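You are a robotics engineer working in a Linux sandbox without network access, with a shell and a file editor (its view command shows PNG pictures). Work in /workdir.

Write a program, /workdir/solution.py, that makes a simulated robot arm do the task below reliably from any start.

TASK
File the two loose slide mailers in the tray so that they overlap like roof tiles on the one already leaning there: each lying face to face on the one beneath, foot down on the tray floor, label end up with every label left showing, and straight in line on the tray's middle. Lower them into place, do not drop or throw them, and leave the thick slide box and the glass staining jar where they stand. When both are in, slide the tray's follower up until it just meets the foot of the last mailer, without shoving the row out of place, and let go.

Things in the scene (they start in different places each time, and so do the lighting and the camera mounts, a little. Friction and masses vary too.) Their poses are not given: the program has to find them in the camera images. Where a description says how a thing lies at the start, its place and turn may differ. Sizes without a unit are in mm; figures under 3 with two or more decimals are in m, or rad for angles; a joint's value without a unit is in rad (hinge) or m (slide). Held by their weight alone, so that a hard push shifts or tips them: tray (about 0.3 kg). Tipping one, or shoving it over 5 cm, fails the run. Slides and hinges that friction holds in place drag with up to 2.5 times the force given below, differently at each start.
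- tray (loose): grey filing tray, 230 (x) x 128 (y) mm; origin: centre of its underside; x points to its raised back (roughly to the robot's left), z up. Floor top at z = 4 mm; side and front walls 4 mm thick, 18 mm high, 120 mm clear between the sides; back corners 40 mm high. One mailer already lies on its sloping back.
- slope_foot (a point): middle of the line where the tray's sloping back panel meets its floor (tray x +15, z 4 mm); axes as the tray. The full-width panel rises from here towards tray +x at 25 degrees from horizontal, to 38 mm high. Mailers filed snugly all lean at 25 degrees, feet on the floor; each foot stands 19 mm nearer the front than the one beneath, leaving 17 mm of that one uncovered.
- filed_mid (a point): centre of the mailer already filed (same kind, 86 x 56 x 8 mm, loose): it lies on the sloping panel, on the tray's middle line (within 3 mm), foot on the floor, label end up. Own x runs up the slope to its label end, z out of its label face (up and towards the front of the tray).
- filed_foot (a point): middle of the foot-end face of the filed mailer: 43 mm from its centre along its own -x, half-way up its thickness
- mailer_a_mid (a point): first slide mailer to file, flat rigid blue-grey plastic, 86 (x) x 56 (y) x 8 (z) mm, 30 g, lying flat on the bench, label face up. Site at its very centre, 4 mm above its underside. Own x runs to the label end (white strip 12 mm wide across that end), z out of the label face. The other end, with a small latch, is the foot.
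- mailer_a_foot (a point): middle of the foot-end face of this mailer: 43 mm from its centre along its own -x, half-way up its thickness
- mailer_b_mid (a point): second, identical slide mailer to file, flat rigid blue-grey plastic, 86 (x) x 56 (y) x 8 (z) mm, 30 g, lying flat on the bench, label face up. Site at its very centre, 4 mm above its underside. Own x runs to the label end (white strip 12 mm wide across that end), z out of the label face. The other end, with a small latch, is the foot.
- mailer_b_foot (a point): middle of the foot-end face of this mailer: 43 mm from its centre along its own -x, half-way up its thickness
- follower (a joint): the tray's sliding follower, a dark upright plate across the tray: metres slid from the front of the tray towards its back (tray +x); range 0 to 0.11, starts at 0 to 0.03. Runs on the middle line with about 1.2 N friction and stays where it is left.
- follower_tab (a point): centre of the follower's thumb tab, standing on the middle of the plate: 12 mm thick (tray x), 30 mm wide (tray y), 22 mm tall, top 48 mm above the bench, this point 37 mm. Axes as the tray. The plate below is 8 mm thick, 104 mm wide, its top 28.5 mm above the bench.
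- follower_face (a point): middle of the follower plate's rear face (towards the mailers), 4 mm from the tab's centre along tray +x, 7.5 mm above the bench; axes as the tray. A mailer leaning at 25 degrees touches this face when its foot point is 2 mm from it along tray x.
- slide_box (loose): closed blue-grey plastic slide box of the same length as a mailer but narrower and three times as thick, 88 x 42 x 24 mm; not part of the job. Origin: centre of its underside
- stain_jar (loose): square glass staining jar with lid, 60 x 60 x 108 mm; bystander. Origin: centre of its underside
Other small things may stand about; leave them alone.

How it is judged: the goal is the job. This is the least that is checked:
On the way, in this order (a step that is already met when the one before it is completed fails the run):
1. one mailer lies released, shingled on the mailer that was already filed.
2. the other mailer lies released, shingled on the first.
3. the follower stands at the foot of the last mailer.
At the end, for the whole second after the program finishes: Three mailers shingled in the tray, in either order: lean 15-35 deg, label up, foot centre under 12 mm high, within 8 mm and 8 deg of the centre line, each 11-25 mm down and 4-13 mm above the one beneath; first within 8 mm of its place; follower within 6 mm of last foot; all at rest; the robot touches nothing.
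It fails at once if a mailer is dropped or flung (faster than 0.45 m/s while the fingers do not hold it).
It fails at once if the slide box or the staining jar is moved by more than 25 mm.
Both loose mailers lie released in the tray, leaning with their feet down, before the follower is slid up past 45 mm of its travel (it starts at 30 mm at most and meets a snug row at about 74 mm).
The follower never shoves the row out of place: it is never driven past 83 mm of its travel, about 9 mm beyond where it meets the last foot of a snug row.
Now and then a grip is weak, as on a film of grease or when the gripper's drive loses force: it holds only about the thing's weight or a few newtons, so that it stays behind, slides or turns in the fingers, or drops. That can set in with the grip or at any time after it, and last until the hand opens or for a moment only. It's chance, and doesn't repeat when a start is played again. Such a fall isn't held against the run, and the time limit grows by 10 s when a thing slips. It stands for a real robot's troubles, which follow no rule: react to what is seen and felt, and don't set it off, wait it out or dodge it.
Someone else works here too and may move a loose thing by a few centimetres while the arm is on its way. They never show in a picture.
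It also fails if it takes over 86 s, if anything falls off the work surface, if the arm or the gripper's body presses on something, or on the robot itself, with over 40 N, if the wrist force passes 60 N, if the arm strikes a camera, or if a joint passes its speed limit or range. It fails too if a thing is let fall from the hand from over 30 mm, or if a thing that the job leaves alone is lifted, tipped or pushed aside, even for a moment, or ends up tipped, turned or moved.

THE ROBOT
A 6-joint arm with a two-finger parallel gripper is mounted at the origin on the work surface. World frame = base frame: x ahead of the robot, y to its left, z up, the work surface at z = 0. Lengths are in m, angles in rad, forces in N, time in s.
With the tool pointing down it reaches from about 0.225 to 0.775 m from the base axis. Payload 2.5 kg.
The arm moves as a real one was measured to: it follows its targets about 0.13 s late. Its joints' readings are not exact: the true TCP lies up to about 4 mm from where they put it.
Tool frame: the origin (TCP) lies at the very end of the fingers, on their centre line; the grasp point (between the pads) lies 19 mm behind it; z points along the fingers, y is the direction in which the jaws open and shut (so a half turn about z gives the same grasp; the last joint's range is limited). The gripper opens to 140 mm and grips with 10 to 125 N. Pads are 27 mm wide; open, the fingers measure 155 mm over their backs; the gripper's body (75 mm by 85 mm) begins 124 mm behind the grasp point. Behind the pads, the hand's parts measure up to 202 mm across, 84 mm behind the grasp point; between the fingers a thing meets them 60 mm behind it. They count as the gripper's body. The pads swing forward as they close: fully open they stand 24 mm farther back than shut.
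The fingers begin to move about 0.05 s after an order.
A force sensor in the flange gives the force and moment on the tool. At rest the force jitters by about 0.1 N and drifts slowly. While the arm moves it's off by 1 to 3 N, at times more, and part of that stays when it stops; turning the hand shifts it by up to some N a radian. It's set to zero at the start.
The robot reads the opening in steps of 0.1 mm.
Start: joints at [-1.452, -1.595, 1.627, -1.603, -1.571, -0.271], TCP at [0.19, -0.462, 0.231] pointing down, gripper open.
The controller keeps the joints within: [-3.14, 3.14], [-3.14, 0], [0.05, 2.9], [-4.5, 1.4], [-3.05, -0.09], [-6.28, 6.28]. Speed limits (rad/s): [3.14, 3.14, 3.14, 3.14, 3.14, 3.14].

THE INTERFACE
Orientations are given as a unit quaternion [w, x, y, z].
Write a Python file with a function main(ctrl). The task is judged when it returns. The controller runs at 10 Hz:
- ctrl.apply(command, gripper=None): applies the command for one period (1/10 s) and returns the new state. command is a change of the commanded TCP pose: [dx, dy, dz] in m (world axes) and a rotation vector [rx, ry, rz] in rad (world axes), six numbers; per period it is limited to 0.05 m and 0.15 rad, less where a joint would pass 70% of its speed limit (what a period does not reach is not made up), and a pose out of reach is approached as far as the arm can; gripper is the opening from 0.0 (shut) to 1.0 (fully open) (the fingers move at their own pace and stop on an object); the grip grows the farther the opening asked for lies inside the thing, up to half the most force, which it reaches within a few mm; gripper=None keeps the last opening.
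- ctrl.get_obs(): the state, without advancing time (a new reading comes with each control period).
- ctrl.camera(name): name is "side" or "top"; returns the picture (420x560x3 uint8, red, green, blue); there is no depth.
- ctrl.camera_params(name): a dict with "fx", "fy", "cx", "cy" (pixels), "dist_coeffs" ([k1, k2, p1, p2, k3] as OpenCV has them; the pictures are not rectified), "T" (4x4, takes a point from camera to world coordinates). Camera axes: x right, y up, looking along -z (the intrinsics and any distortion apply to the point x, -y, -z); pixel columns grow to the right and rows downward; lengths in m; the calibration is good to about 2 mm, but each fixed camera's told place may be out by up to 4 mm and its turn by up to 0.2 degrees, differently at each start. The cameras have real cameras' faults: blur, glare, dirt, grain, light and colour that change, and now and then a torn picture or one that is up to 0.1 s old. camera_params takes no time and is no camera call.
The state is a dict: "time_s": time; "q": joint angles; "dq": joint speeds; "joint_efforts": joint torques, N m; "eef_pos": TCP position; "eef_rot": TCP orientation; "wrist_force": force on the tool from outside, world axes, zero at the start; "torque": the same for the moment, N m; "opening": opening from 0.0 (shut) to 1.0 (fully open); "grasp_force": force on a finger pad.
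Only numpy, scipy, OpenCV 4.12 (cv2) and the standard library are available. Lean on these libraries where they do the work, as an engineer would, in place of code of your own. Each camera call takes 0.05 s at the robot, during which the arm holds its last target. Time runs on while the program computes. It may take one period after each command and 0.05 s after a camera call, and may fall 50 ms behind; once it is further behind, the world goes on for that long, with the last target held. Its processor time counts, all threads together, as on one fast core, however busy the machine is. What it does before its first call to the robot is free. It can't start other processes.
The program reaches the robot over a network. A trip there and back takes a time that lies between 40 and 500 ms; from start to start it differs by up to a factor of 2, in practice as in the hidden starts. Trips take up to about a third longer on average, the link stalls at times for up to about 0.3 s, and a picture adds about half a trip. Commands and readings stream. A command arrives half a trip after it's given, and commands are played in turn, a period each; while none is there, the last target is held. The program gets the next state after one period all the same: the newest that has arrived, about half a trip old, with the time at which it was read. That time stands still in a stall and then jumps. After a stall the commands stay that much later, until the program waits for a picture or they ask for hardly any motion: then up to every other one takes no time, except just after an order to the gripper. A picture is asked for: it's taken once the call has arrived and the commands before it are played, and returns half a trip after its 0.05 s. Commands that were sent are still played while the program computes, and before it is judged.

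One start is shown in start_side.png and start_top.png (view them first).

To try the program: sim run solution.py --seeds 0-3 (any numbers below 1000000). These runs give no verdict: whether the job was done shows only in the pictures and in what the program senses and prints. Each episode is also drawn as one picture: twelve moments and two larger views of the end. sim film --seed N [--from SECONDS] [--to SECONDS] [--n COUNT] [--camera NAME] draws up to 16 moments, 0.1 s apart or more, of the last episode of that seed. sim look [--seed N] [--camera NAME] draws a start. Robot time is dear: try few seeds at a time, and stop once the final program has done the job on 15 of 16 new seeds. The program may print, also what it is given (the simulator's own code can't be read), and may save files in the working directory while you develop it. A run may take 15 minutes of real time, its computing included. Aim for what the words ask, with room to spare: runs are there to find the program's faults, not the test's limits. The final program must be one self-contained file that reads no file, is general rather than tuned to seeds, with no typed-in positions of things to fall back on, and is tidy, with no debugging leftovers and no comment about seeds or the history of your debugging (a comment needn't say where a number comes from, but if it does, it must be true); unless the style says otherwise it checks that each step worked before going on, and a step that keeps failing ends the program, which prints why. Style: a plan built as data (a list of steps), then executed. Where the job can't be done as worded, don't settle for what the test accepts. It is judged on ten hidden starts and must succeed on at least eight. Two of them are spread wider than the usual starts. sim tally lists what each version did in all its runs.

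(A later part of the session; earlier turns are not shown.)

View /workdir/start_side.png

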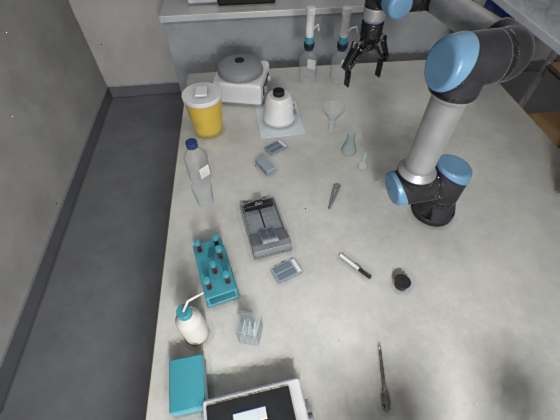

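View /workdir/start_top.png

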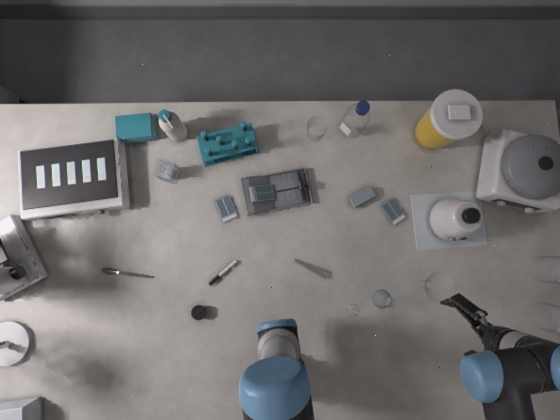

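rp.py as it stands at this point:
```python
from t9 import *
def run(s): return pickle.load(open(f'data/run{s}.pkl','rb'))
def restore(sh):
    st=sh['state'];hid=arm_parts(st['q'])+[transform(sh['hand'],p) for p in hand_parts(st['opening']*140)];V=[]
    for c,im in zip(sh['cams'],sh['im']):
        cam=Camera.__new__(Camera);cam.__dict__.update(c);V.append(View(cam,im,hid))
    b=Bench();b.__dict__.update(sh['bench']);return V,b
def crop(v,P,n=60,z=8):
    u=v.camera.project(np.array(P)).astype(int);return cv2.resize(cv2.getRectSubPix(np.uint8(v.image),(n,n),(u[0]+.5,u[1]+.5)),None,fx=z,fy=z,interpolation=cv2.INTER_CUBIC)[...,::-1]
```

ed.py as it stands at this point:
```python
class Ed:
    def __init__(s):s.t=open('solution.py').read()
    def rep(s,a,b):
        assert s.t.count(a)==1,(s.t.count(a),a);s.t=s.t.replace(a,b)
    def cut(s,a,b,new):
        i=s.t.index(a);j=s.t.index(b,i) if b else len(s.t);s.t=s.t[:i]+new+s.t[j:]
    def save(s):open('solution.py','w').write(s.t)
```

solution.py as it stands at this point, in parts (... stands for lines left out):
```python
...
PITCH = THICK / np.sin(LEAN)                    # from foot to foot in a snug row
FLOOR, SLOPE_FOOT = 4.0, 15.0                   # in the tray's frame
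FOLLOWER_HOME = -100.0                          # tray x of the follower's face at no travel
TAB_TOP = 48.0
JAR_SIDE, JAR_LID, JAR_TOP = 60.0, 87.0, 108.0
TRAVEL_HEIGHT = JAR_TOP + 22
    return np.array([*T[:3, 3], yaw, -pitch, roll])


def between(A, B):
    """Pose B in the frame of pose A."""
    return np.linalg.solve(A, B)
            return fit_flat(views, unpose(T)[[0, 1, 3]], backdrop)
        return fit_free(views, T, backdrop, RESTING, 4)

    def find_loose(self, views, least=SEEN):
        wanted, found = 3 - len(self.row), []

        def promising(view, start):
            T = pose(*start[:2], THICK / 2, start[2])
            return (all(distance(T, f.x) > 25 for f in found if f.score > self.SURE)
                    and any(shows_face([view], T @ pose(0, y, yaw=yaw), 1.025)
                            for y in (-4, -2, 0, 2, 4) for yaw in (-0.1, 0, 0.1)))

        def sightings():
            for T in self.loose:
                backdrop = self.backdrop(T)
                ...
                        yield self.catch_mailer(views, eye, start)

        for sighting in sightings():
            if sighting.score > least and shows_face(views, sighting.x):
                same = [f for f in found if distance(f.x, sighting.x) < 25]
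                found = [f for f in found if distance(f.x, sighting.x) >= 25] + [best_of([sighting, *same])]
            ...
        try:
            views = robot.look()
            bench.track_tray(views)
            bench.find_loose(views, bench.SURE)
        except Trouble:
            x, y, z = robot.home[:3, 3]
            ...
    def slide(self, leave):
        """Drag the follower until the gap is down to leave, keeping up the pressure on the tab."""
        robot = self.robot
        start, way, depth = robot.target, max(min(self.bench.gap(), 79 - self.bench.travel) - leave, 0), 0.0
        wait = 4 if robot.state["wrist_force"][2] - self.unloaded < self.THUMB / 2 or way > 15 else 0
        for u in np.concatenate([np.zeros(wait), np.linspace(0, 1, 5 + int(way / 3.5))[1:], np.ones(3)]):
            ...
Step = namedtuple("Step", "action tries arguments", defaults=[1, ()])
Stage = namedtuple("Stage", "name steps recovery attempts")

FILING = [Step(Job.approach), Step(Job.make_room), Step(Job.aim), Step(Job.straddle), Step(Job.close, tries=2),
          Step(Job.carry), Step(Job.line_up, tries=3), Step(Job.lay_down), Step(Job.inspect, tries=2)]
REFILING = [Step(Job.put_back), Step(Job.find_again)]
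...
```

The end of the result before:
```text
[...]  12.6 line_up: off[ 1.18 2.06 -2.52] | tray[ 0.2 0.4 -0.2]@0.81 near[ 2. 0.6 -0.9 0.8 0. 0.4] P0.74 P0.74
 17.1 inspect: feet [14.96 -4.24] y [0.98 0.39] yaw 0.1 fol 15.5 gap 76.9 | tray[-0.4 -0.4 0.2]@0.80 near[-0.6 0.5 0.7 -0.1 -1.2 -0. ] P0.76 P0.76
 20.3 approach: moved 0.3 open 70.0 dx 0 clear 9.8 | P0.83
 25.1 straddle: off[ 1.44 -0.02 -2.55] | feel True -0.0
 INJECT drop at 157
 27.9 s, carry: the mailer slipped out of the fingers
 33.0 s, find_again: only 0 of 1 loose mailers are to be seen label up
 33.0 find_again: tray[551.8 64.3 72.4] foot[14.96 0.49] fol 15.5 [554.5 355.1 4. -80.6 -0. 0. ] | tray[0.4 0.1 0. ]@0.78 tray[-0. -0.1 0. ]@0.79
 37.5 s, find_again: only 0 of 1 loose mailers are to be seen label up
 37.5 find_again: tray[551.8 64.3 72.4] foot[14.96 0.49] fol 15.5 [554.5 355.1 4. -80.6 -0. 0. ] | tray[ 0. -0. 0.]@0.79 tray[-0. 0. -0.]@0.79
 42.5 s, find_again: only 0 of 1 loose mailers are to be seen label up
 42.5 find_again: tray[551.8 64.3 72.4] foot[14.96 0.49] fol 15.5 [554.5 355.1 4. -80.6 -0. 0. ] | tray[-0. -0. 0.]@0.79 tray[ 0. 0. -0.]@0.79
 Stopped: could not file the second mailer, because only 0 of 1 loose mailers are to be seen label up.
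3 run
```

```bash
cd /workdir; cp data/run19.pkl data/rund19.pkl; python3 - <<'E'
from rp import *
V,b=restore([x for x in run(19)['shots'] if x['step']=='find_again'][1])
cv2.imwrite('z1.png',np.hstack([crop(v,(552,120,10),120,6) for v in V]))
for s in (18,19):
  T=run(s)['ticks'];dq=np.abs([t[1]['dq'] for t in T]);i,j=np.unravel_index(dq.argmax(),dq.shape);print(T[i][0],T[i][1]['time_s'],j,dq.max())
E
```

View /workdir/z1.png

```text
carry 39.4167 5 2.1477366125157373
approach 18.0083 5 2.03839361586124
```

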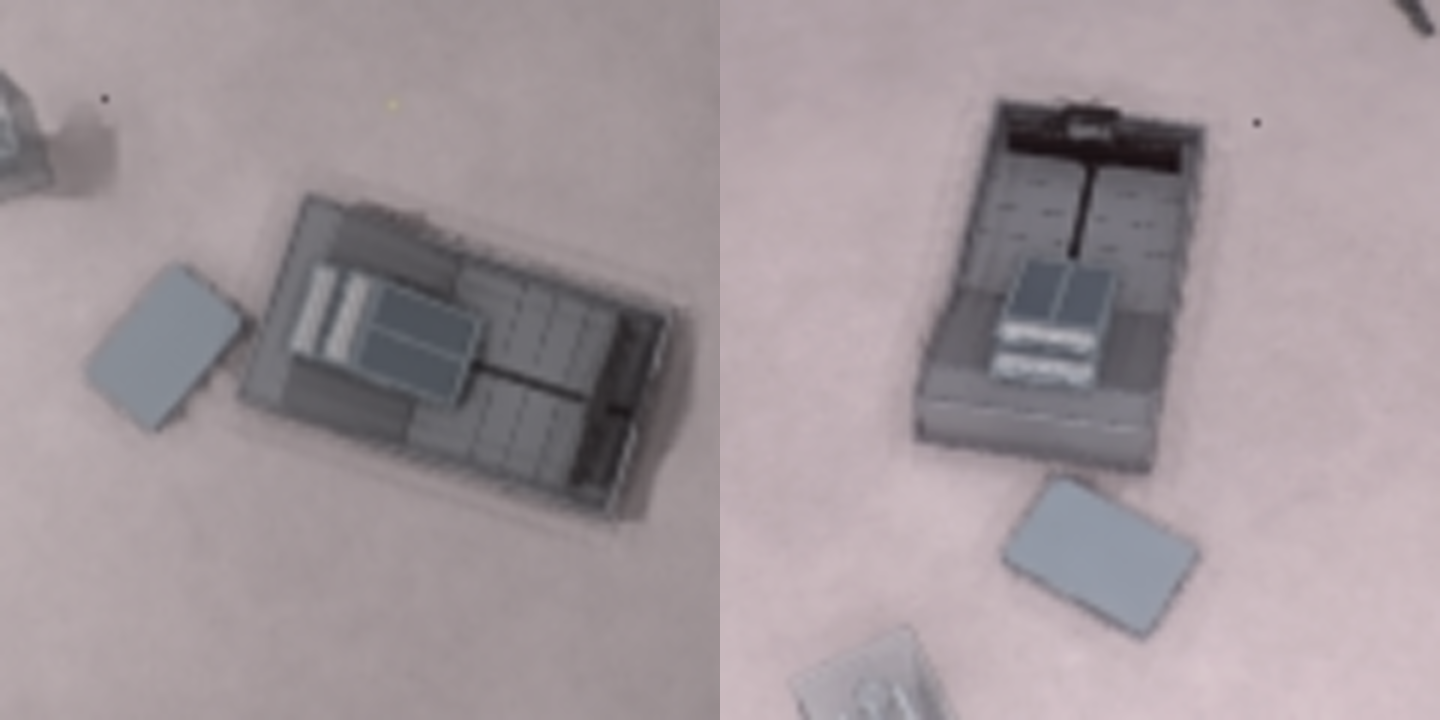

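```bash
cd /workdir; python3 - <<'E'
from ed import *
e=Ed()
e.rep('''def find_loose(self, views, least=SEEN):
        wanted, found = 3 - len(self.row), []''','''def find_loose(self, views, quick=False):
        """Find every mailer that is not filed yet. A quick search passes over doubtful sightings."""
        wanted, found = 3 - len(self.row), []''')
e.cut('            return (all(distance(T, f.x) > 25','        def sightings','''            if any(distance(T, f.x) < 25 for f in found if f.score > self.SURE):
                return False
            return not quick or any(shows_face([view], T @ pose(0, y, yaw=yaw), 1.025)
                                    for y in (-4, -2, 0, 2, 4) for yaw in (-0.1, 0, 0.1))

''')
e.rep('sighting.score > least','sighting.score > (self.SURE if quick else self.SEEN)');e.rep('find_loose(views, bench.SURE)','find_loose(views, quick=True)')
e.rep('Step(Job.close, tries=2)','Step(Job.close, tries=3)')
e.t=e.t.replace('def between(','''def planar(T):
    """The (x, y, yaw) of a pose."""
    return unpose(T)[[0, 1, 3]]


def between(''')
import re
h,t=e.t.split('def between(');t=re.sub(r'unpose\(((?:[^()]|\([^()]*\))*)\)\[\[0, 1, 3\]\]',r'planar(\1)',t);e.t=h+'def between('+t
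e.rep('79 - self.bench.travel','FOLLOWER_LIMIT - self.bench.travel')
e.rep('TAB_TOP = 48.0','FOLLOWER_LIMIT = 79.0                           # the travel beyond which it is never slid\nTAB_TOP = 48.0')
e.save()
E
awk 'length>120{print FILENAME": "FNR}' solution.py; wc -l solution.py; sed -n '385,760p' solution.py
```

```bash
cd /workdir; sed -n '760,$p' solution.py
```

```text
1297 solution.py


def warmth(image):
    """Low where the picture is bluish, whatever its brightness."""
    return (image[..., 0] - image[..., 2]) / (grey(image) + 20)


def around(T, reach):
    return (T[0, 3] - reach, T[0, 3] + reach), (T[1, 3] - reach, T[1, 3] + reach)


def search(view, area, z, look, yaws, count, colour=1.0):
    """The few best (x, y, yaw) within an area at which a look correlates with the picture."""
    half, fine = int(np.hypot(look[0][1], look[0][3]) / CELL) + 1, 4
    size = 2 * half + 1
    points = grid(*np.add(area, (-half * CELL, half * CELL)), z)
    plan, visible = view.plan(points)
    if not visible.any():
        return []
    plan[visible == 0] = np.median(plan[visible > 0][::7], 0)
    channels = [c - c.mean() for c in (grey(plan) / grey(plan).mean(), 4 * warmth(plan))]

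    def sprite(shapes, yaw):
        canvas = np.zeros((size * fine, size * fine, 3), np.float32)
        for x0, x1, y0, y1, *values in shapes:
            outline = transform(pose(yaw=yaw), corners((x0, x1), (y0, y1), (0,)))[:, :2]
            fill_hull(canvas, (outline / CELL + half + 0.5) * fine - 0.5, (1, *values))
        return cv2.split(cv2.resize(canvas, (size, size), interpolation=cv2.INTER_AREA))

    def correlate(image, kernel):
        return cv2.matchTemplate(image, kernel, cv2.TM_CCORR)

    scores, spreads = [], {}
    for yaw in yaws:
        mask, *templates = sprite(look, yaw)
        n, key = mask.sum(), round(np.degrees(yaw)) % 180
        if key not in spreads:
            spreads[key] = [np.sqrt(np.abs(correlate(c * c, mask) - correlate(c, mask) ** 2 / n) + n * 0.05 ** 2)
                            for c in channels]
        templates = [t - mask * t.sum() / n for t in templates]
        scores.append(sum(correlate(c, t * (weight / np.linalg.norm(t))) / spread
                          for c, t, spread, weight in zip(channels, templates, spreads[key], (1.0, colour))))
    best, which, found = np.max(scores, 0), np.argmax(scores, 0), []
    for _ in range(count):
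        _, score, _, (col, row) = cv2.minMaxLoc(best)
        if score > 0.25 * (1 + colour):
            found.append(np.array([*points[row + half, col + half, :2], yaws[which[row, col]]]))
        cv2.circle(best, (col, row), half // 2, -1, -1)
    return found


def search_jar(views, area):
    """Pose of the jar: the square of edges at lid height on which both cameras agree."""
    cell = 2.5
    points = grid(*area, JAR_LID, cell)
    reach = JAR_SIDE / 2 / cell
    fields = []
    for view in views:
        plan, visible = view.plan(points)
        plan = cv2.GaussianBlur(grey(plan), (0, 0), 0.7)
        gx, gy = (cv2.Sobel(plan, -1, *order, scale=1 / 8) for order in ((1, 0), (0, 1)))
        power = gx * gx + gy * gy
        gain = visible / (power + 4 * np.median(power) + 0.5)
        fields.append(((gx * gx - gy * gy) * gain, 2 * gx * gy * gain))
    yaws, scores = np.radians(np.arange(0, 90, 7.5)), []
    for yaw in yaws:
        sides = []
        for angle in (yaw, yaw + np.pi / 2):
            c, s = np.cos(angle), np.sin(angle)
            line = np.zeros((27, 27), np.uint8)
            ends = [np.round(16 * (13 + k * 0.9 * reach * np.array([-s, c]))).astype(int) for k in (-1, 1)]
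            cv2.line(line, *ends, 255, 1, cv2.LINE_AA, 4)
            for along, across in fields:
                edge = cv2.addWeighted(along, np.cos(2 * angle), across, np.sin(2 * angle), 0)
                edge = cv2.filter2D(edge, -1, line / line.sum())
                sides += [cv2.warpAffine(edge, np.array([[1, 0, k * c], [0, 1, k * s]]), edge.shape[::-1])
                          for k in (-reach, reach)]
        scores.append(np.mean(sides, 0) - 0.5 * np.std(sides, 0))
    k, row, col = np.unravel_index(np.argmax(scores), np.shape(scores))
    return pose(*points[row, col, :2], 0, yaws[k])


def best_of(fits):
    return max(fits, key=lambda f: f.score, default=Fit(None, 0.0))


def distance(A, B):
    return np.linalg.norm(A[:2, 3] - B[:2, 3])


def fit_flat(views, start, backdrop=(), rounds=8):
    """The pose of a mailer that lies flat on the bench, fitted from a rough (x, y, yaw)."""
    def place(x):
        return pose(x[0], x[1], THICK / 2, x[2])
    f = fit(views, lambda x: [(HALO, place(x)), *backdrop, (MAILER, place(x))], start, (1, 1, TURN),
            transform(place(start), MAILER.bounds), rounds=rounds)
    return place(f.x)


# Prior deviations of a mailer's (x, y, z, yaw, lean, roll), in steps of 1 mm or TURN.
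HELD = np.array([8, 8, 0.3, 0.5, 0.01, 0.01])
RESTING = np.array([8, 8, 0.3, 8, 0.4, 0.4])
FREE = np.full(6, 8.0)


def fit_free(views, start, backdrop, spread, rounds=10):
    """The pose of a mailer in any attitude, fitted from a start pose."""
    f = fit(views, lambda x: [*backdrop, (MAILER, pose(*x))], unpose(start), (1, 1, 1, TURN, TURN, TURN),
            transform(start, MAILER.bounds), spread, rounds)
    return pose(*f.x)


class Witness:
    """Judges mailer poses near a given one against the same pixels."""

    def __init__(self, views, near, backdrop, slack=0.0):
        points = corners((-43 - slack, 43 + slack), (-28, 28), (-4, 4))
        self.windows, self.backdrop = windows_on(views, transform(near, points), 2), backdrop
        self.empty = self.misfits(shifted(near, (500, 0, 0)))

    def misfits(self, T):
        return np.array([w.misfit([*self.backdrop, (MAILER, T)]) for w in self.windows])

    def __call__(self, T):
        """How much better the pictures are explained with a mailer at T than without it (up to 1)."""
        if not self.windows:
            return 0.0
        return np.average(1 - self.misfits(T) / self.empty, weights=[len(w.data) for w in self.windows])


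def presence(views, T, backdrop):
    return Witness(views, T, backdrop)(T)


def shows_face(views, T, contrast=1.05):
    """Whether the light rib between the dark panels shows. A mailer's underside and the box are plain."""
    lines = transform(T, corners(np.linspace(-32, 19, 18), (-11, 0, 11), (4,)).reshape(18, 3, 3))
    for view in views:
        plan, visible = view.plan(lines)
        rows = grey(plan)[visible.all(1)]
        if len(rows) >= 8 and np.median(rows[:, 1] / (rows[:, ::2].max(1) + 1)) > contrast:
            return True
    return False


def fit_near(views, expected, backdrop, spread):
    """Fit a mailer of about known attitude. Its stripes can mislead, so first scan along it."""
    ahead = pose(yaw=unpose(expected)[3])[:3, 0]
    start = max((shifted(expected, ahead * d) for d in range(-10, 11, 2)), key=Witness(views, expected, backdrop, 8))
    return fit_free(views, start, backdrop, spread)


def unless_askew(views, T, backdrop, margin):
    """Pose T, unless a mailer in a freely fitted attitude explains the pictures clearly better."""
    free, witness = fit_free(views, T, backdrop, FREE), Witness(views, T, backdrop)
    return fit_free(views, free, backdrop, FREE) if witness(free) > witness(T) + margin else T


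def resting(x, y, yaw, boxes):
    """The pose in which a mailer would rest there, on the bench or on the tops of the boxes."""
    T = pose(x, y, 0, yaw)
    underside = corners(np.linspace(-43, 43, 26), np.linspace(-28, 28, 17), (-THICK / 2,))
    for _ in range(2):
        points = transform(T, underside) * (1, 1, 0)
        for top, a, b in boxes:
            height = (top[:3, 3] - points * (1, 1, 0)) @ top[:3, 2] / top[2, 2]
            local = transform(np.linalg.inv(top), np.column_stack([points[:, :2], height]))
            points[:, 2] = np.maximum(points[:, 2], height * np.all(np.abs(local[:, :2]) <= (a, b), axis=1))
        planes = ConvexHull(np.vstack([points, (x, y, -50)])).equations
        planes = planes[planes[:, 2] > 0.1]
        heights = -(planes[:, 3] + planes[:, :2] @ (x, y)) / planes[:, 2]
        normal = planes[heights.argmin(), :3] @ pose(yaw=yaw)[:3, :3]
        T = pose(x, y, heights.min() + THICK / 2 / normal[2], yaw,
                 np.arctan2(-normal[0], normal[2]), -np.arcsin(normal[1]))
    return T


def end_for_end(T):
    """The pose that puts a mailer's dark panels in the same place, with the label at the other end."""
    return T @ pose(-12, yaw=np.pi)


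# ---------------------------------------------------------------- what is where

class Trouble(Exception):
    """A step did not work."""


def require(condition, complaint):
    if not condition:
        raise Trouble(complaint)


class Bench:
    """The poses of things, in the frame on which the two cameras agree."""
    SEEN, SURE = 0.35, 0.5                      # a mailer's presence if it may be there, and if it is

    def __init__(self):
        self.tray = self.box = self.jar = None
        self.travel = 15.0                      # of the follower
        self.row = [leaning(SLOPE_FOOT)]        # filed mailers, in the tray's frame
        self.loose = []

    def scene(self, tray=None, travel=None, row=None):
        tray = self.tray if tray is None else tray
        travel = self.travel if travel is None else travel
        row = self.row if row is None else row
        follower = tray @ pose(FOLLOWER_HOME + travel)
        return [(TRAY, tray), (GLOOM, tray @ pose(-111) @ np.diag([7 + travel, 1, 1, 1])),
                (FOOT_SHADE, tray @ pose(*foot_edge(row[-1])[:2])), (FOLLOWER, follower),
                *[(MAILER, tray @ T) for T in row], (TAB, follower)]

    def backdrop(self, near):
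        return ((self.scene() if distance(near, self.tray) < 230 else [])
                + ([(BOX, self.box)] if self.by_box(near) else []))

    def by_box(self, T):
        return self.box is not None and distance(T, self.box) < 85

    def fit_tray(self, views, T, rounds):
        """The fit's x is the tray's pose."""
        def place(x):
            return T @ pose(x[0], x[1], 0, x[2])
        f = fit(views, lambda x: self.scene(place(x)), np.zeros(3), (1, 1, 0.01), transform(T, TRAY_CORE),
                rounds=rounds)
        return f._replace(x=place(f.x))

    def catch_tray(self, views, start):
        """Fit the tray from a rough (x, y, yaw). Shadows mislead along its length, so try several starts."""
        T = pose(*start[:2], 0, start[2])
        T = self.fit_tray(views, T, 3).x
        windows = windows_on(views, transform(T, TRAY_CORE), 2)
        T = min((T @ pose(x) for x in range(-10, 11, 2)), key=lambda P: sum(w.misfit(self.scene(P)) for w in windows))
        return self.fit_tray(views, T, 6)

    def find_tray(self, views):
        """First sight of the tray. Each camera is then shifted so that both see the filed mailer alike."""
        starts = search(views[0], WORKSPACE, 15, TRAY_LOOK, np.radians(np.arange(36, 145, 6)), 2)
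        rough = best_of([self.fit_tray(views[:1], pose(x, y, 0, yaw), 3) for x, y, yaw in starts])
        require(rough.score > 0.25, "the tray is not to be seen")
        fits = [self.catch_tray([view], planar(rough.x)) for view in views]
        require(min(f.score for f in fits) > 0.3 and distance(fits[0].x, fits[1].x) < 20,
                "the cameras disagree about the tray")
        filed = []
        for view, f in zip(views, fits):
            self.tray, self.row = f.x, [leaning(SLOPE_FOOT)]
            self.track_last([view])
            filed.append(self.tray @ self.row[0])
        middle = np.mean(filed, 0)[:3, 3]
        for view, T in zip(views, filed):
            view.camera.T[:3, 3] += middle - T[:3, 3]
        self.tray = shifted(self.tray, middle - filed[-1][:3, 3])
        self.track_follower(views, np.arange(0, 33, 4))

    def track_tray(self, views):
        found = self.fit_tray(views, self.tray, 4)
        if found.score < 0.5 or distance(found.x, self.tray) > 3:
            yaws = unpose(self.tray)[3] + np.radians(np.arange(-24, 25, 6))
            starts = [s for v in views for s in search(v, around(self.tray, 80), 15, TRAY_LOOK, yaws, 1)]
            moved = best_of([self.catch_tray(views, s) for s in [planar(found.x), *starts]])
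            found = moved if moved.score > found.score + 0.05 else found
        require(found.score > 0.3, "lost sight of the tray")
        self.tray = found.x

    def track_last(self, views):
        """Measure the last mailer of the row again, taking it to lean as it should."""
        start = (*foot_edge(self.row[-1])[:2], unpose(self.row[-1])[3])
        f = fit(views, lambda x: self.scene(row=[*self.row[:-1], leaning(*x)]), start, (1, 1, TURN),
                transform(self.tray @ self.row[-1], MAILER.bounds), spread=5.0)
        self.row[-1] = leaning(*f.x)

    def track_follower(self, views, guesses):
        """Find the follower in the side view, and measure it at its lower edge, which shadows spoil least."""
        side = views[-1:]
        points = np.vstack([transform(self.tray @ pose(FOLLOWER_HOME + t), FOLLOWER.bounds) for t in guesses])
        window = Window(side[0], points, 2)
        require(window.share > 0.25, "the follower is hidden")
        start = min(guesses, key=lambda t: window.misfit(self.scene(travel=t)))
        f = fit(side, lambda x: self.scene(travel=x[0]), [start], [1],
                transform(self.tray @ pose(FOLLOWER_HOME + start), FOLLOWER_EDGE), margin=1)
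        require(f.score > 0.4, "the follower is not to be seen")
        self.travel = f.x[0] + EDGE_SHORTFALL

    def gap(self):
        """From the follower's face to the nearest corner of the last foot."""
        return transform(self.row[-1], MAILER.bounds)[:, 0].min() - FOLLOWER_HOME - self.travel

    def over_tray(self, T, margin):
        x, y = between(self.tray, T)[:2, 3]
        return abs(x) < 115 + margin and abs(y) < 64 + margin

    def catch_mailer(self, views, eye, start):
        """Fit a mailer from a rough (x, y, yaw) seen from eye, either way round. The score is its presence."""
        T = pose(*start[:2], THICK / 2, start[2])
        backdrop = self.backdrop(T)
        if self.over_tray(T, 55) or self.by_box(T):
            poses = [self.catch_fallen(views, eye, P, backdrop) for P in (T, end_for_end(T))]
        else:
            T = fit_flat(views, start, backdrop, 5)
            poses = [T, fit_flat(views, planar(end_for_end(T)), backdrop, 5)]
        T = max(poses, key=Witness(views, poses[0], backdrop, 12))
        if not lies_flat(T) and presence(views, T, backdrop) > self.SEEN / 2:
            T = unless_askew(views, T, backdrop, 0.05)
        return Fit(T, presence(views, T, backdrop))

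    def catch_fallen(self, views, eye, flat, backdrop):
        """A mailer by the tray or the box may lie on them, and so anywhere along the camera's ray."""
        boxes = self.supports()
        ray, yaw = eye - flat[:3, 3], unpose(flat)[3]
        rises = np.linspace(0, 36, 2 + int(9 * np.linalg.norm(ray[:2]) / ray[2]))
        poses = [resting(*(flat @ pose(along))[:2, 3] + ray[:2] * rise / ray[2], yaw, boxes)
                 for rise in rises for along in (-4, 0, 4)]
        T = max(poses, key=Witness(views, poses[len(poses) // 2], backdrop, 12))
        T = resting(*planar(fit_free(views, T, backdrop, RESTING, 4)), boxes)
        if lies_flat(T):
            return fit_flat(views, planar(T), backdrop)
        return fit_free(views, T, backdrop, RESTING, 4)

    def find_loose(self, views, quick=False):
        """Find every mailer that is not filed yet. A quick search passes over doubtful sightings."""
        wanted, found = 3 - len(self.row), []

        def promising(view, start):
            T = pose(*start[:2], THICK / 2, start[2])
            if any(distance(T, f.x) < 25 for f in found if f.score > self.SURE):
                return False
            return not quick or any(shows_face([view], T @ pose(0, y, yaw=yaw), 1.025)
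                                    for y in (-4, -2, 0, 2, 4) for yaw in (-0.1, 0, 0.1))

        def sightings():
            for T in self.loose:
                backdrop = self.backdrop(T)
                T = fit_flat(views, planar(T), backdrop) if lies_flat(T) else T
                if presence(views, T, backdrop) > self.SEEN:
                    yield self.catch_mailer(views, T[:3, 3] + (0, 0, 1000), planar(T))
            yaws, near_tray = np.radians(np.arange(0, 360, 12)), around(self.tray, 165)
            for view in views:
                eye = view.camera.T[:3, 3]
                for start in search(view, WORKSPACE, THICK, MAILER_LOOK, yaws, 5):
                    if promising(view, start) and not self.over_tray(pose(*start[:2]), 0):
                        yield self.catch_mailer(views, eye, start)
                for start in search(view, near_tray, THICK, FACE_LOOK, yaws, 3, colour=0.3):
                    if promising(view, start):
                        yield self.catch_mailer(views, eye, start)

        for sighting in sightings():
            if sighting.score > (self.SURE if quick else self.SEEN) and shows_face(views, sighting.x):
                same = [f for f in found if distance(f.x, sighting.x) < 25]
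                found = [f for f in found if distance(f.x, sighting.x) >= 25] + [best_of([sighting, *same])]
            if sum(f.score > self.SURE for f in found) >= wanted:
                break
        require(len(found) >= wanted, f"only {len(found)} of {wanted} loose mailers are to be seen label up")
        self.loose = [f.x for f in sorted(found, key=lambda f: -f.score)[:wanted]]

    def track_loose(self, views):
        """Measure the mailer that is next in turn again; someone may have moved it."""
        last = self.loose[0]
        backdrop = self.backdrop(last)
        T = fit_flat(views, planar(last), backdrop) if lies_flat(last) else last
        found = Fit(T, presence(views, T, backdrop))
        if lies_flat(last) and (found.score < 0.7 or distance(T, last) > 4):
            yaws = unpose(last)[3] + np.radians(np.arange(-60, 61, 10))
            starts = [s for v in views for s in search(v, around(last, 70), THICK, MAILER_LOOK, yaws, 2)]
            poses = [fit_flat(views, start, backdrop) for start in starts]
            others = self.loose[1:] + [self.jar] + ([] if self.box is None else [self.box])
            moved = best_of([Fit(P, presence(views, P, backdrop)) for P in poses
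                             if all(distance(P, other) > 40 for other in others)])
            found = moved if moved.score > found.score + 0.03 else found
        require(found.score > 0.8 * self.SEEN, "the mailer is not where it was")
        self.loose[0] = found.x

    def known_bodies(self):
        return [transform(self.tray, TRAY.bounds * 1.05)] + [transform(T, MAILER.bounds * 1.1) for T in self.loose]

    def find_box(self, views):
        def place(x):
```

```text
        def place(x):
            return pose(x[0], x[1], 0, x[2])
        rest = [view.without(self.known_bodies()) for view in views]
        for start in search(views[0], WORKSPACE, 20, BOX_LOOK, np.radians(np.arange(0, 180, 15)), 8):
            T = place(start)
            if not self.over_tray(T, 10) and all(distance(T, mailer) > 45 for mailer in self.loose):
                self.box = place(fit(rest, lambda x: [(BOX_HALO, place(x)), (BOX, place(x))], start,
                                     (1, 1, TURN), transform(T, BOX.bounds)).x)
                return

    def find_bystanders(self, views):
        self.find_box(views)
        known = self.known_bodies() + ([] if self.box is None else [transform(self.box, BOX.bounds * 1.15)])
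        self.jar = search_jar([view.without(known) for view in views], WORKSPACE)

    def supports(self):
        """Blocks that a mailer may lie on, each as (pose of its top's centre, half length, half width)."""
        face = FOLLOWER_HOME + self.travel
        parts = [(0, 0, FLOOR, 115, 64), (0, 62, 18, 115, 2), (0, -62, 18, 115, 2), (-113, 0, 18, 2, 64),
                 (101, 0, 39, 14, 64), (face - 4, 0, 28.5, 4, 52), (face - 4, 0, TAB_TOP, 6, 15)]
        return ([(self.tray @ pose(x, y, z), a, b) for x, y, z, a, b in parts]
                + [(self.tray @ pose(SLOPE_FOOT, 0, FLOOR, lean=LEAN) @ pose(40), 40, 64)]
                + [(self.tray @ T @ pose(z=THICK / 2), LENGTH / 2, WIDTH / 2) for T in self.row]
                + ([] if self.box is None else [(self.box @ pose(z=24), 44, 21)]))

    def obstacles(self):
        """Blocks that the hand must keep clear of while it takes the next mailer; bystanders get a margin."""
        return (self.supports() + [(T @ pose(z=THICK / 2), LENGTH / 2, WIDTH / 2) for T in self.loose[1:]]
                + ([] if lies_flat(self.loose[0]) else [(pose(), 1000, 1000)])
                + ([] if self.box is None else [(self.box @ pose(z=24), 44 + 3, 21 + 3)])
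                + [(self.jar @ pose(z=JAR_TOP), JAR_SIDE / 2 + 7, JAR_SIDE / 2 + 7)])

    def carry_height(self, a, b):
        """As low as the tray allows, in case the mailer slips; but over the jar if the way is near it."""
        way = np.linspace(a[:2, 3], b[:2, 3], 30)
        return TRAVEL_HEIGHT if np.linalg.norm(way - self.jar[:2, 3], axis=1).min() < 135 else TAB_TOP + 27


def lies_flat(T):
    return abs(T[2, 3] - THICK / 2) < 1.5 and T[2, 2] > 0.997


# ---------------------------------------------------------------- choosing a grip

Grip = namedtuple("Grip", "hand width opening clearance")   # hand: its pose in the mailer's frame
TIP_LIFT = 1.5                                  # of the fingertips above a held mailer's underside


def clearance(hand, opening, obstacles):
    """The least distance from the hand's fingers and linkages to any obstacle."""
    edges = [np.linspace(part * (-1, 1, 1), part, 5).reshape(-1, 3) for part in hand_parts(opening)]
    points = np.vstack(edges)
    points = np.vstack([points + (0, 0, up) for up in (0, 15, 30)])
    least = np.inf
    for T, a, b in obstacles:
        x, y, z = transform(between(T, hand), points).T
        outside = np.array([np.abs(x) - a, np.abs(y) - b, z])
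        least = min(least, (np.linalg.norm(outside.clip(0), axis=0) + outside.max(0).clip(None, 0)).min())
    return least


def choose_grip(mailer, obstacles, endwise=False):
    """The roomiest grip, preferably in the middle of the mailer and with the jaws well open."""
    width, turn = (LENGTH, np.pi / 2) if endwise else (WIDTH, 0.0)
    options = []
    for along in np.arange(-4, 5) * (4 if endwise else 7):
        for play in (10, 7, 5):
            opening, base = width + 2 * play, pose(yaw=turn) @ pose(along, 0, -THICK / 2)
            room = clearance(mailer @ base @ pose(z=5 - setback(opening)), opening, obstacles)
            grip = Grip(base @ pose(z=TIP_LIFT - setback(width)), width, opening, room)
            options.append((min(room, 9) + min(room, 3) + 0.5 * play - 0.2 * abs(along), grip))
    return max(options, key=lambda option: option[0])[1]


def choose_shift(mailer, grip, obstacles):
    """The shortest way to move a hemmed-in mailer, held endwise, to where its sides are free."""
    def room(way):
        moved = shifted(mailer, way)
        halfway = clearance(shifted(mailer, way / 2) @ grip.hand, grip.width, obstacles)
        return min(halfway, clearance(moved @ grip.hand, grip.opening, obstacles),
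                   clearance(moved @ pose(z=-THICK), WIDTH + 14, obstacles), 10)
    ways = [reach * np.array([np.cos(a), np.sin(a), 0])
            for reach in (10, 18, 26) for a in np.radians(np.arange(0, 360, 30))]
    return max(ways, key=lambda way: room(way) - 0.1 * np.linalg.norm(way))


# ---------------------------------------------------------------- the robot

class Robot:
    """Moves the hand in the cameras' frame. offset leads from the arm's own readings to that frame."""
    PERIOD = 0.1
    SPEED, TURN_RATE, JOINT_RATE = 440.0, 1.4, 1.65
    SAG = 2.5                                   # the fingertips tend to lie this much lower than read
    RAMP = 0.45                                 # seconds to full speed

    def __init__(self, ctrl):
        self.ctrl = ctrl
        self.cameras = [Camera(name, ctrl.camera_params(name)) for name in ("top", "side")]
        self.state = ctrl.get_obs()
        self.commanded = hand_pose(self.state)
        self.home = self.commanded.copy()
        self.offset = np.array([0, 0, -self.SAG])
        self.holding = None                     # the width of what is held

    @property
    def target(self):
        return shifted(self.commanded, self.offset)

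    @property
    def hand(self):
        return shifted(hand_pose(self.state), self.offset)

    @property
    def opening(self):
        return self.state["opening"] * SPAN

    @property
    def gripped(self):
        """The gap between the fingertips, which give under load."""
        return self.opening + self.state["grasp_force"] / 16

    def tick(self, target=None, opening=None):
        goal = self.commanded if target is None else shifted(target, -self.offset)
        turn = Rotation.from_matrix(goal[:3, :3] @ self.commanded[:3, :3].T).as_rotvec()
        command = np.concatenate([(goal - self.commanded)[:3, 3] / 1000, turn])
        self.state = self.ctrl.apply(command, None if opening is None else opening / SPAN)
        self.commanded = goal
        if self.holding and self.gripped < self.holding - 2.8:
            self.holding = None
            raise Trouble("the mailer slipped out of the fingers")

    def timing(self, a, b):
        """Duration and ramp time of a move between two (x, y, z, yaw, lean, roll)."""
        swing = np.arctan2(b[1], b[0]) - np.arctan2(a[1], a[0])
        cruise = max(np.linalg.norm(b[:3] - a[:3]) / self.SPEED, np.linalg.norm(b[3:] - a[3:]) / self.TURN_RATE,
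                     abs(b[3] - a[3] - swing) / self.JOINT_RATE, 1e-4)
        ramp = min(self.RAMP, np.sqrt(cruise * self.RAMP))
        return max(cruise, ramp) + ramp, ramp

    def move(self, *goals, opening=None):
        """Go through the poses with rounded corners, and come to rest at the last."""
        path = [unpose(self.target)]
        wound = self.state["q"][0] - self.state["q"][5] - path[0][3]
        for goal in goals:
            x = unpose(goal)
            yaws = x[3] + 2 * np.pi * np.arange(-2, 3)
            last_joint = np.arctan2(x[1], x[0]) - 0.4 - wound - yaws     # roughly
            x[3] = min(yaws[np.abs(last_joint) < 5.5], key=lambda yaw: abs(yaw - path[-1][3]))
            path.append(x)
        spans, ramps = np.transpose([self.timing(a, b) for a, b in zip(path, path[1:])])
        starts = np.concatenate([[0], np.cumsum(spans[:-1] - 0.7 * np.minimum(ramps[:-1], ramps[1:]))])
        end = starts[-1] + spans[-1]
        for time in np.linspace(0, end, int(np.ceil(end / self.PERIOD)) + 1)[1:]:
            t = np.clip(time - starts, 0, spans)
            done = t ** 2 - (t - ramps).clip(0) ** 2 - (t - spans + ramps).clip(0) ** 2
            done /= 2 * ramps * (spans - ramps)
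            self.tick(pose(*path[0] + done @ np.diff(path, axis=0)), opening)
            opening = None
        self.settle()

    def settle(self):
        """Wait for the arm, and make up what the controller's limits cut off."""
        goal, still = self.target, 0
        for _ in range(40):
            before = self.state
            self.tick()
            error = between(goal, self.hand)
            if np.linalg.norm(error[:3, 3]) < 0.4 and np.abs(unpose(error)[3:]).max() < 0.004:
                return
            if self.state["time_s"] > before["time_s"]:
                still = still + 1 if np.abs(self.state["q"] - before["q"]).max() < 3e-4 else 0
            if still >= 5:
                self.commanded, still = hand_pose(self.state), 0
                self.tick(goal)
        self.commanded = hand_pose(self.state)
        raise Trouble("the arm does not reach its goal")

    def travel(self, goal, height=TRAVEL_HEIGHT, opening=None):
        """Up, across and down."""
        ends = [shifted(T, (0, 0, max(height - T[2, 3], 0))) for T in (self.target, goal)]
        self.move(*ends, goal, opening=opening)

    def force(self, ticks=2):
        """Upward force on the hand, averaged over a short wait."""
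        readings = [self.state["wrist_force"][2]]
        for _ in range(ticks):
            self.tick()
            readings.append(self.state["wrist_force"][2])
        return np.mean(readings)

    def feel_down(self, way, expected, beyond, slow=4.0, firmly=2.2):
        """Creep along a unit vector until something is felt, and rest there. Returns whether it was."""
        start, rest, done = self.target, self.force(), 0.0
        for _ in range(120):
            reached = (self.hand - start)[:3, 3] @ way
            if self.state["wrist_force"][2] - rest > firmly:
                self.tick(shifted(start, way * (reached - 0.05)))
                return True
            if reached > expected + beyond - 0.2:
                break
            step = self.PERIOD * (slow if done > expected - 4 else 9.0)
            if done - reached < 1 + 1.5 * step:     # never run far ahead of the readings, as in a stall
                done = min(done + step, expected + beyond)
            self.tick(shifted(start, way * done))
        return False

    def set_jaws(self, opening):
        """Ease the jaws to an opening and wait until the fingers have stopped."""
        for part in np.linspace(self.opening, opening, 2 + int(abs(opening - self.opening) / 8))[1:]:
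            self.tick(opening=part)
        began = self.state["time_s"]
        for _ in range(30):
            before, was = self.state, self.opening
            self.tick()
            stopped = self.state["time_s"] > max(before["time_s"], began + 0.35) and abs(self.opening - was) < 0.15
            if abs(self.opening - opening) < 0.5 or (stopped and self.state["grasp_force"] > 0):
                return

    def look(self, frames=1):
        images = [np.mean([self.ctrl.camera(c.name) for _ in range(frames)], 0, np.float32) for c in self.cameras]
        self.state = self.ctrl.get_obs()
        hiding = arm_parts(self.state["q"]) + [transform(self.hand, part) for part in hand_parts(self.opening)]
        return [View(camera, image, hiding) for camera, image in zip(self.cameras, images)]

    def sight_fingers(self, views, backdrop):
        """Correct the offset by where the fingers show in the pictures."""
        hand, fingers = self.hand, fingers_model(self.opening)
        hiding = arm_parts(self.state["q"]) + [transform(hand, part) for part in hand_parts(self.opening)[2::3]]
        views = [View(view.camera, view.image, hiding) for view in views]
        points = transform(hand, fingers.bounds)
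        windows = windows_on(views, points, 3)

        def build(x):
            return [*backdrop, (fingers, shifted(hand, (*x, 0)))]
        start = min(corners((-5, 0, 5), (-5, 0, 5), (0,))[:, :2],
                    key=lambda x: sum(w.misfit(build(x)) for w in windows))
        f = fit(views, build, start, (1, 1), points, spread=5.0, margin=3)
        if f.score > 0.65 and np.linalg.norm(self.offset[:2] + f.x) < 14:
            self.offset[:2] += f.x


# ---------------------------------------------------------------- the steps

DOWN = np.array([0.0, 0.0, -1.0])


class Job:
    HOVER = TAB_TOP + 4                         # of the fingertips above a mailer's underside, to aim
    POISE = np.array([-22, 0, TAB_TOP + 4])     # of a held mailer from its place, along the tray's axes
    NUDGE = 0.6                                 # up the slope, as a mailer settles a little when let go
    THUMB = 9.0                                 # N on the tab: it drags the follower and holds the tray down

    def __init__(self, ctrl):
        self.robot, self.bench = Robot(ctrl), Bench()
        self.grip = None
        self.berth = None                       # where the mailer in work last lay flat on the bench
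        self.place = None                       # the hand's pose that puts it on the row
        self.unloaded = None                    # the force reading before the tab is pressed

    def survey(self):
        """Find everything, while the arm is still out of the cameras' way."""
        views = self.robot.look(2)
        self.bench.find_tray(views)
        self.bench.track_tray(views)
        self.bench.find_loose(views)
        self.bench.find_bystanders(views)

    def put_back(self, wary_from=30):
        """If a mailer is still in the hand, set it down where it last lay on the bench."""
        robot = self.robot
        if robot.holding:
            goal = self.berth @ self.grip.hand
            robot.travel(shifted(goal, (0, 0, wary_from)))
            robot.feel_down(DOWN, wary_from, 2)
            if robot.target[2, 3] > goal[2, 3] + 3:     # it hangs askew: ease the grip so that it swivels flat
                robot.set_jaws(self.grip.width - 0.7)
                robot.feel_down(DOWN, robot.target[2, 3] - goal[2, 3], 0, firmly=8.0)
            self.let_go()
            self.bench.loose[0] = self.berth

    def find_again(self):
        """Find the loose mailers anew: from close by, or else with the arm swung aside."""
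        robot, bench = self.robot, self.bench
        risen = shifted(robot.target, (0, 0, TRAVEL_HEIGHT - robot.target[2, 3]))
        robot.travel(self.lookout() if bench.over_tray(risen, 130) else risen)
        try:
            views = robot.look()
            bench.track_tray(views)
            bench.find_loose(views, quick=True)
        except Trouble:
            x, y, z = robot.home[:3, 3]
            robot.move(shifted(robot.target, (0, 0, z - robot.target[2, 3])), pose(x, y, z, unpose(robot.target)[3]))
            views = robot.look(2)
            bench.track_tray(views)
            bench.find_loose(views)

    def approach(self):
        """Go above the next mailer, see what stands around it and choose the grip."""
        robot, bench = self.robot, self.bench
        bench.loose.sort(key=lambda T: (lies_flat(T), distance(T, robot.target)))
        x, y, _, yaw, _, _ = unpose(bench.loose[0])
        robot.move(pose(x, y, max(robot.target[2, 3], TRAVEL_HEIGHT), yaw),
                   pose(x, y, TRAVEL_HEIGHT, yaw), opening=WIDTH + 20)
        views = robot.look()
        bench.track_loose(views)
        mailer, obstacles = bench.loose[0], bench.obstacles()
        require(mailer[2, 2] > 0.45, "the mailer lies too steeply to be gripped")
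        self.grip = choose_grip(mailer, obstacles)
        if self.grip.clearance < 2.5:
            self.grip = max(self.grip, choose_grip(mailer, obstacles, endwise=True), key=lambda g: g.clearance)
        require(self.grip.clearance > -1, "there is no room for the fingers around the mailer")

    def make_room(self):
        """If something stands close beside the mailer, take it by its ends and set it down clear."""
        robot, bench = self.robot, self.bench
        if self.grip.width == WIDTH:
            return
        robot.move(self.astride(TRAVEL_HEIGHT), opening=self.grip.opening)
        self.aim()
        self.straddle()
        self.close()
        if lies_flat(bench.loose[0]):
            self.berth = shifted(bench.loose[0], choose_shift(bench.loose[0], self.grip, bench.obstacles()))
            robot.travel(shifted(self.berth @ self.grip.hand, (0, 0, 3)), robot.target[2, 3] + 3)
            robot.feel_down(DOWN, 3, 1)
            self.let_go()
            bench.loose[0] = self.berth
        else:
            self.put_back(6)
        robot.move(shifted(robot.target, (0, 0, TRAVEL_HEIGHT)))
        self.grip = choose_grip(bench.loose[0], bench.obstacles())
        require(self.grip.clearance > 1, "there is still no room beside the mailer")
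        robot.move(shifted(bench.loose[0], (0, 0, TRAVEL_HEIGHT)), opening=self.grip.opening)

    def astride(self, height):
        """The open hand's pose with its fingertips at a height above the mailer's underside."""
        rise = height - TIP_LIFT + setback(self.grip.width) - setback(self.grip.opening)
        return self.bench.loose[0] @ self.grip.hand @ pose(z=rise)

    def aim(self):
        """Hover over the mailer and measure it and the fingers in the same pictures."""
        robot, bench = self.robot, self.bench
        robot.move(self.astride(self.HOVER), opening=self.grip.opening)
        if abs(robot.opening - self.grip.opening) > 1:
            robot.set_jaws(self.grip.opening)
        views = robot.look()
        if windows_on(views, transform(bench.loose[0], MAILER.bounds), 2, share=0.4):     # the hand may hide it
            bench.track_loose(views)
        room = clearance(self.astride(5), self.grip.opening, bench.obstacles())
        require(room > min(self.grip.clearance - 2.5, 3), "the mailer has been moved close to something")
        robot.sight_fingers(views, bench.backdrop(bench.loose[0]) + [(MAILER, T) for T in bench.loose])

    def straddle(self):
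        """Feel for the bench on both sides of the mailer, and rise so that the fingers close just above it."""
        robot, mailer = self.robot, self.bench.loose[0]
        start = THICK + 4 if self.grip.clearance > 3 else 28
        robot.move(self.astride(self.HOVER), self.astride(start))
        if lies_flat(mailer):
            require(robot.feel_down(DOWN, start, 7), "the fingers did not meet the bench")
            error = robot.target[2, 3] - self.astride(0)[2, 3]
            require(abs(robot.offset[2] + robot.SAG - error) < 6, "the fingers landed on something")
            robot.offset[2] -= error
            self.berth = mailer
        else:
            robot.feel_down(-mailer[:3, 2], start, 0)
            short = between(self.astride(0), robot.target)[2, 3]
            require(short < 5, "the fingers landed on something")
            self.grip = self.grip._replace(hand=self.grip.hand @ pose(z=max(short - 1, 0)))
        robot.move(mailer @ self.grip.hand)

    def close(self):
        robot = self.robot
        robot.set_jaws(self.grip.width - 4)
        width, force = robot.gripped, robot.state["grasp_force"]
        if abs(width - self.grip.width) > 2.5 or force < 12:
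            self.let_go()
            raise Trouble(f"no firm grip ({width:.1f} mm, {force:.0f} N)")
        robot.holding = self.grip.width

    def let_go(self):
        self.robot.holding = None
        self.robot.set_jaws(self.grip.width + 12)
        require(self.robot.opening > self.grip.width + 8, "the fingers did not open")

    def next_place(self):
        return self.bench.tray @ leaning(foot_edge(self.bench.row[-1])[0] - PITCH + self.NUDGE)

    def carry(self):
        robot, bench = self.robot, self.bench
        goal = shifted(self.next_place() @ self.grip.hand, bench.tray[:3, :3] @ self.POISE)
        robot.travel(goal, max(bench.carry_height(robot.target, goal), robot.target[2, 3] + 55))

    def line_up(self):
        """Measure the held mailer against the row, and work out where the hand must go."""
        robot, bench = self.robot, self.bench
        views = robot.look()
        expected = robot.hand @ np.linalg.inv(self.grip.hand)
        behind = [view.without([transform(expected, MAILER.bounds * 1.15)]) for view in views]
        bench.track_tray(behind)
        held = unless_askew(views, fit_near(views, expected, bench.scene(), HELD), bench.scene(), 0.12)
        require(presence(views, held, bench.scene()) > 0.7 * bench.SEEN, "the mailer is not to be seen in the hand")
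        require(between(expected, held)[2, 2] > np.cos(np.radians(20)), "the mailer has turned in the fingers")
        robot.offset[:2] += (held - expected)[:2, 3] / 2    # the rest is put down to the grip
        self.place = self.next_place() @ between(held, robot.hand)

    def lay_down(self):
        """Lower the mailer until it is felt to rest on the row, let go and back away."""
        robot = self.robot
        robot.move(shifted(self.place, (0, 0, 40)), shifted(self.place, (0, 0, 4)))
        self.bench.loose[0] = self.next_place()
        robot.feel_down(DOWN, 4, 3.5, slow=3.0)
        self.let_go()
        robot.move(robot.target @ pose(z=25), self.lookout())

    def lookout(self):
        """Above the tray's front and leaning away, where both cameras see the row."""
        return self.bench.tray @ pose(-60, 0, TRAVEL_HEIGHT + 10, lean=LEAN)

    def inspect(self):
        """Check that the mailer just laid is shingled on the one beneath."""
        bench = self.bench
        views = self.robot.look()
        beneath = bench.row[-1]
        wanted = self.next_place()
        bench.track_tray([view.without([transform(wanted, MAILER.bounds * 1.1)]) for view in views])
        found = bench.loose[0] = fit_near(views, self.next_place(), bench.scene(), FREE)
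        require(presence(views, found, bench.scene()) > bench.SEEN, "the mailer is not on the row, label up")
        laid = between(bench.tray, found)
        _, y, _, yaw, lean, _ = unpose(laid)
        down, _, up = between(beneath, laid)[:3, 3]
        require(abs(y) < 4 and abs(yaw) < np.radians(4), "the mailer lies out of line")
        require(-21.5 < down < -13 and abs(up - THICK) < 3.5 and abs(lean - LEAN) < np.radians(7),
                "the mailer does not lie snugly on the one beneath")
        bench.row.append(laid)
        bench.loose.pop(0)
        bench.track_last(views)

    def measure_gap(self):
        bench = self.bench
        self.robot.travel(self.lookout(), opening=0)
        views = self.robot.look(2)
        bench.track_tray(views)
        bench.track_last(views)
        bench.track_follower(views, np.arange(0, 90, 4))
        require(presence(views, bench.tray @ bench.row[-1], bench.scene(row=bench.row[:-1])) > 0.6 * bench.SEEN,
                "the last mailer has left the row")

    def press_tab(self):
        """Set the shut fingertips on the follower's tab, like a thumb."""
        robot, bench = self.robot, self.bench

        def over_tab(height):
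            return bench.tray @ pose(FOLLOWER_HOME + bench.travel - 4, 0, TAB_TOP + height)
        robot.move(over_tab(10), opening=0)
        before = bench.tray
        bench.track_tray(robot.look())
        require(distance(before, bench.tray) < 5, "the tray has been moved")
        robot.move(over_tab(4))
        self.unloaded = robot.force()
        require(robot.feel_down(DOWN, 4, 6), "the fingers did not meet the tab")

    def slide(self, leave):
        """Drag the follower until the gap is down to leave, keeping up the pressure on the tab."""
        robot = self.robot
        start, way, depth = robot.target, max(min(self.bench.gap(), FOLLOWER_LIMIT - self.bench.travel) - leave, 0), 0.0
        wait = 4 if robot.state["wrist_force"][2] - self.unloaded < self.THUMB / 2 or way > 15 else 0
        for u in np.concatenate([np.zeros(wait), np.linspace(0, 1, 5 + int(way / 3.5))[1:], np.ones(3)]):
            before = robot.state
            robot.tick(start @ pose(way * u * u * (3 - 2 * u), 0, -depth))
            if robot.state["time_s"] > before["time_s"]:
                lack = self.THUMB + self.unloaded - robot.state["wrist_force"][2]
                depth = np.clip(depth + 0.016 * lack, -1, 1.3)
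        self.bench.travel += way

    def sight_follower(self):
        """See how far the follower has really come."""
        bench = self.bench
        views, expected = self.robot.look(), bench.travel
        bench.track_tray(views)
        bench.track_follower(views, expected + np.arange(-24, 9, 4))
        require(abs(bench.travel - expected) < 6, "the fingers slipped on the tab")
        bench.travel = (bench.travel + expected) / 2

    def check_follower(self):
        self.measure_gap()
        require(self.bench.gap() < 2.5, f"the follower stands {self.bench.gap():.1f} mm short of the last foot")


# ---------------------------------------------------------------- the plan

# The plan is a list of stages, each a list of steps. A step that fails is tried again up to its
# number of tries. After that the stage's recovery is run and the stage starts over.
Step = namedtuple("Step", "action tries arguments", defaults=[1, ()])
Stage = namedtuple("Stage", "name steps recovery attempts")

FILING = [Step(Job.approach), Step(Job.make_room), Step(Job.aim), Step(Job.straddle), Step(Job.close, tries=3),
          Step(Job.carry), Step(Job.line_up, tries=3), Step(Job.lay_down), Step(Job.inspect, tries=2)]
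REFILING = [Step(Job.put_back), Step(Job.find_again)]
CLOSING = [Step(Job.measure_gap, tries=2), Step(Job.press_tab), Step(Job.slide, arguments=(6.0,)),
           Step(Job.sight_follower), Step(Job.slide, arguments=(0.0,)), Step(Job.check_follower)]
PLAN = [
    Stage("look around", [Step(Job.survey)], [], 3),
    Stage("file the first mailer", FILING, REFILING, 4),
    Stage("file the second mailer", FILING, REFILING, 4),
    Stage("close up the follower", CLOSING, [], 3),
]


def run_step(job, step):
    for tries_left in reversed(range(step.tries)):
        try:
            return step.action(job, *step.arguments)
        except Trouble as trouble:
            print(f"{job.robot.state['time_s']:.1f} s, {step.action.__name__}: {trouble}")
            if not tries_left:
                raise


def run_stage(job, stage):
    for attempt in range(stage.attempts):
        try:
            for step in (stage.recovery if attempt else []) + stage.steps:
                run_step(job, step)
            return
        except Trouble:
            if attempt == stage.attempts - 1:
                raise


def main(ctrl):
    job = Job(ctrl)
    for stage in PLAN:
        try:
            run_stage(job, stage)
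        except Trouble as trouble:
            print(f"Stopped: could not {stage.name}, because {trouble}.")
            return
    print(f"Done: three mailers are shingled, and the follower is {job.bench.gap():.1f} mm from the last foot.")
```

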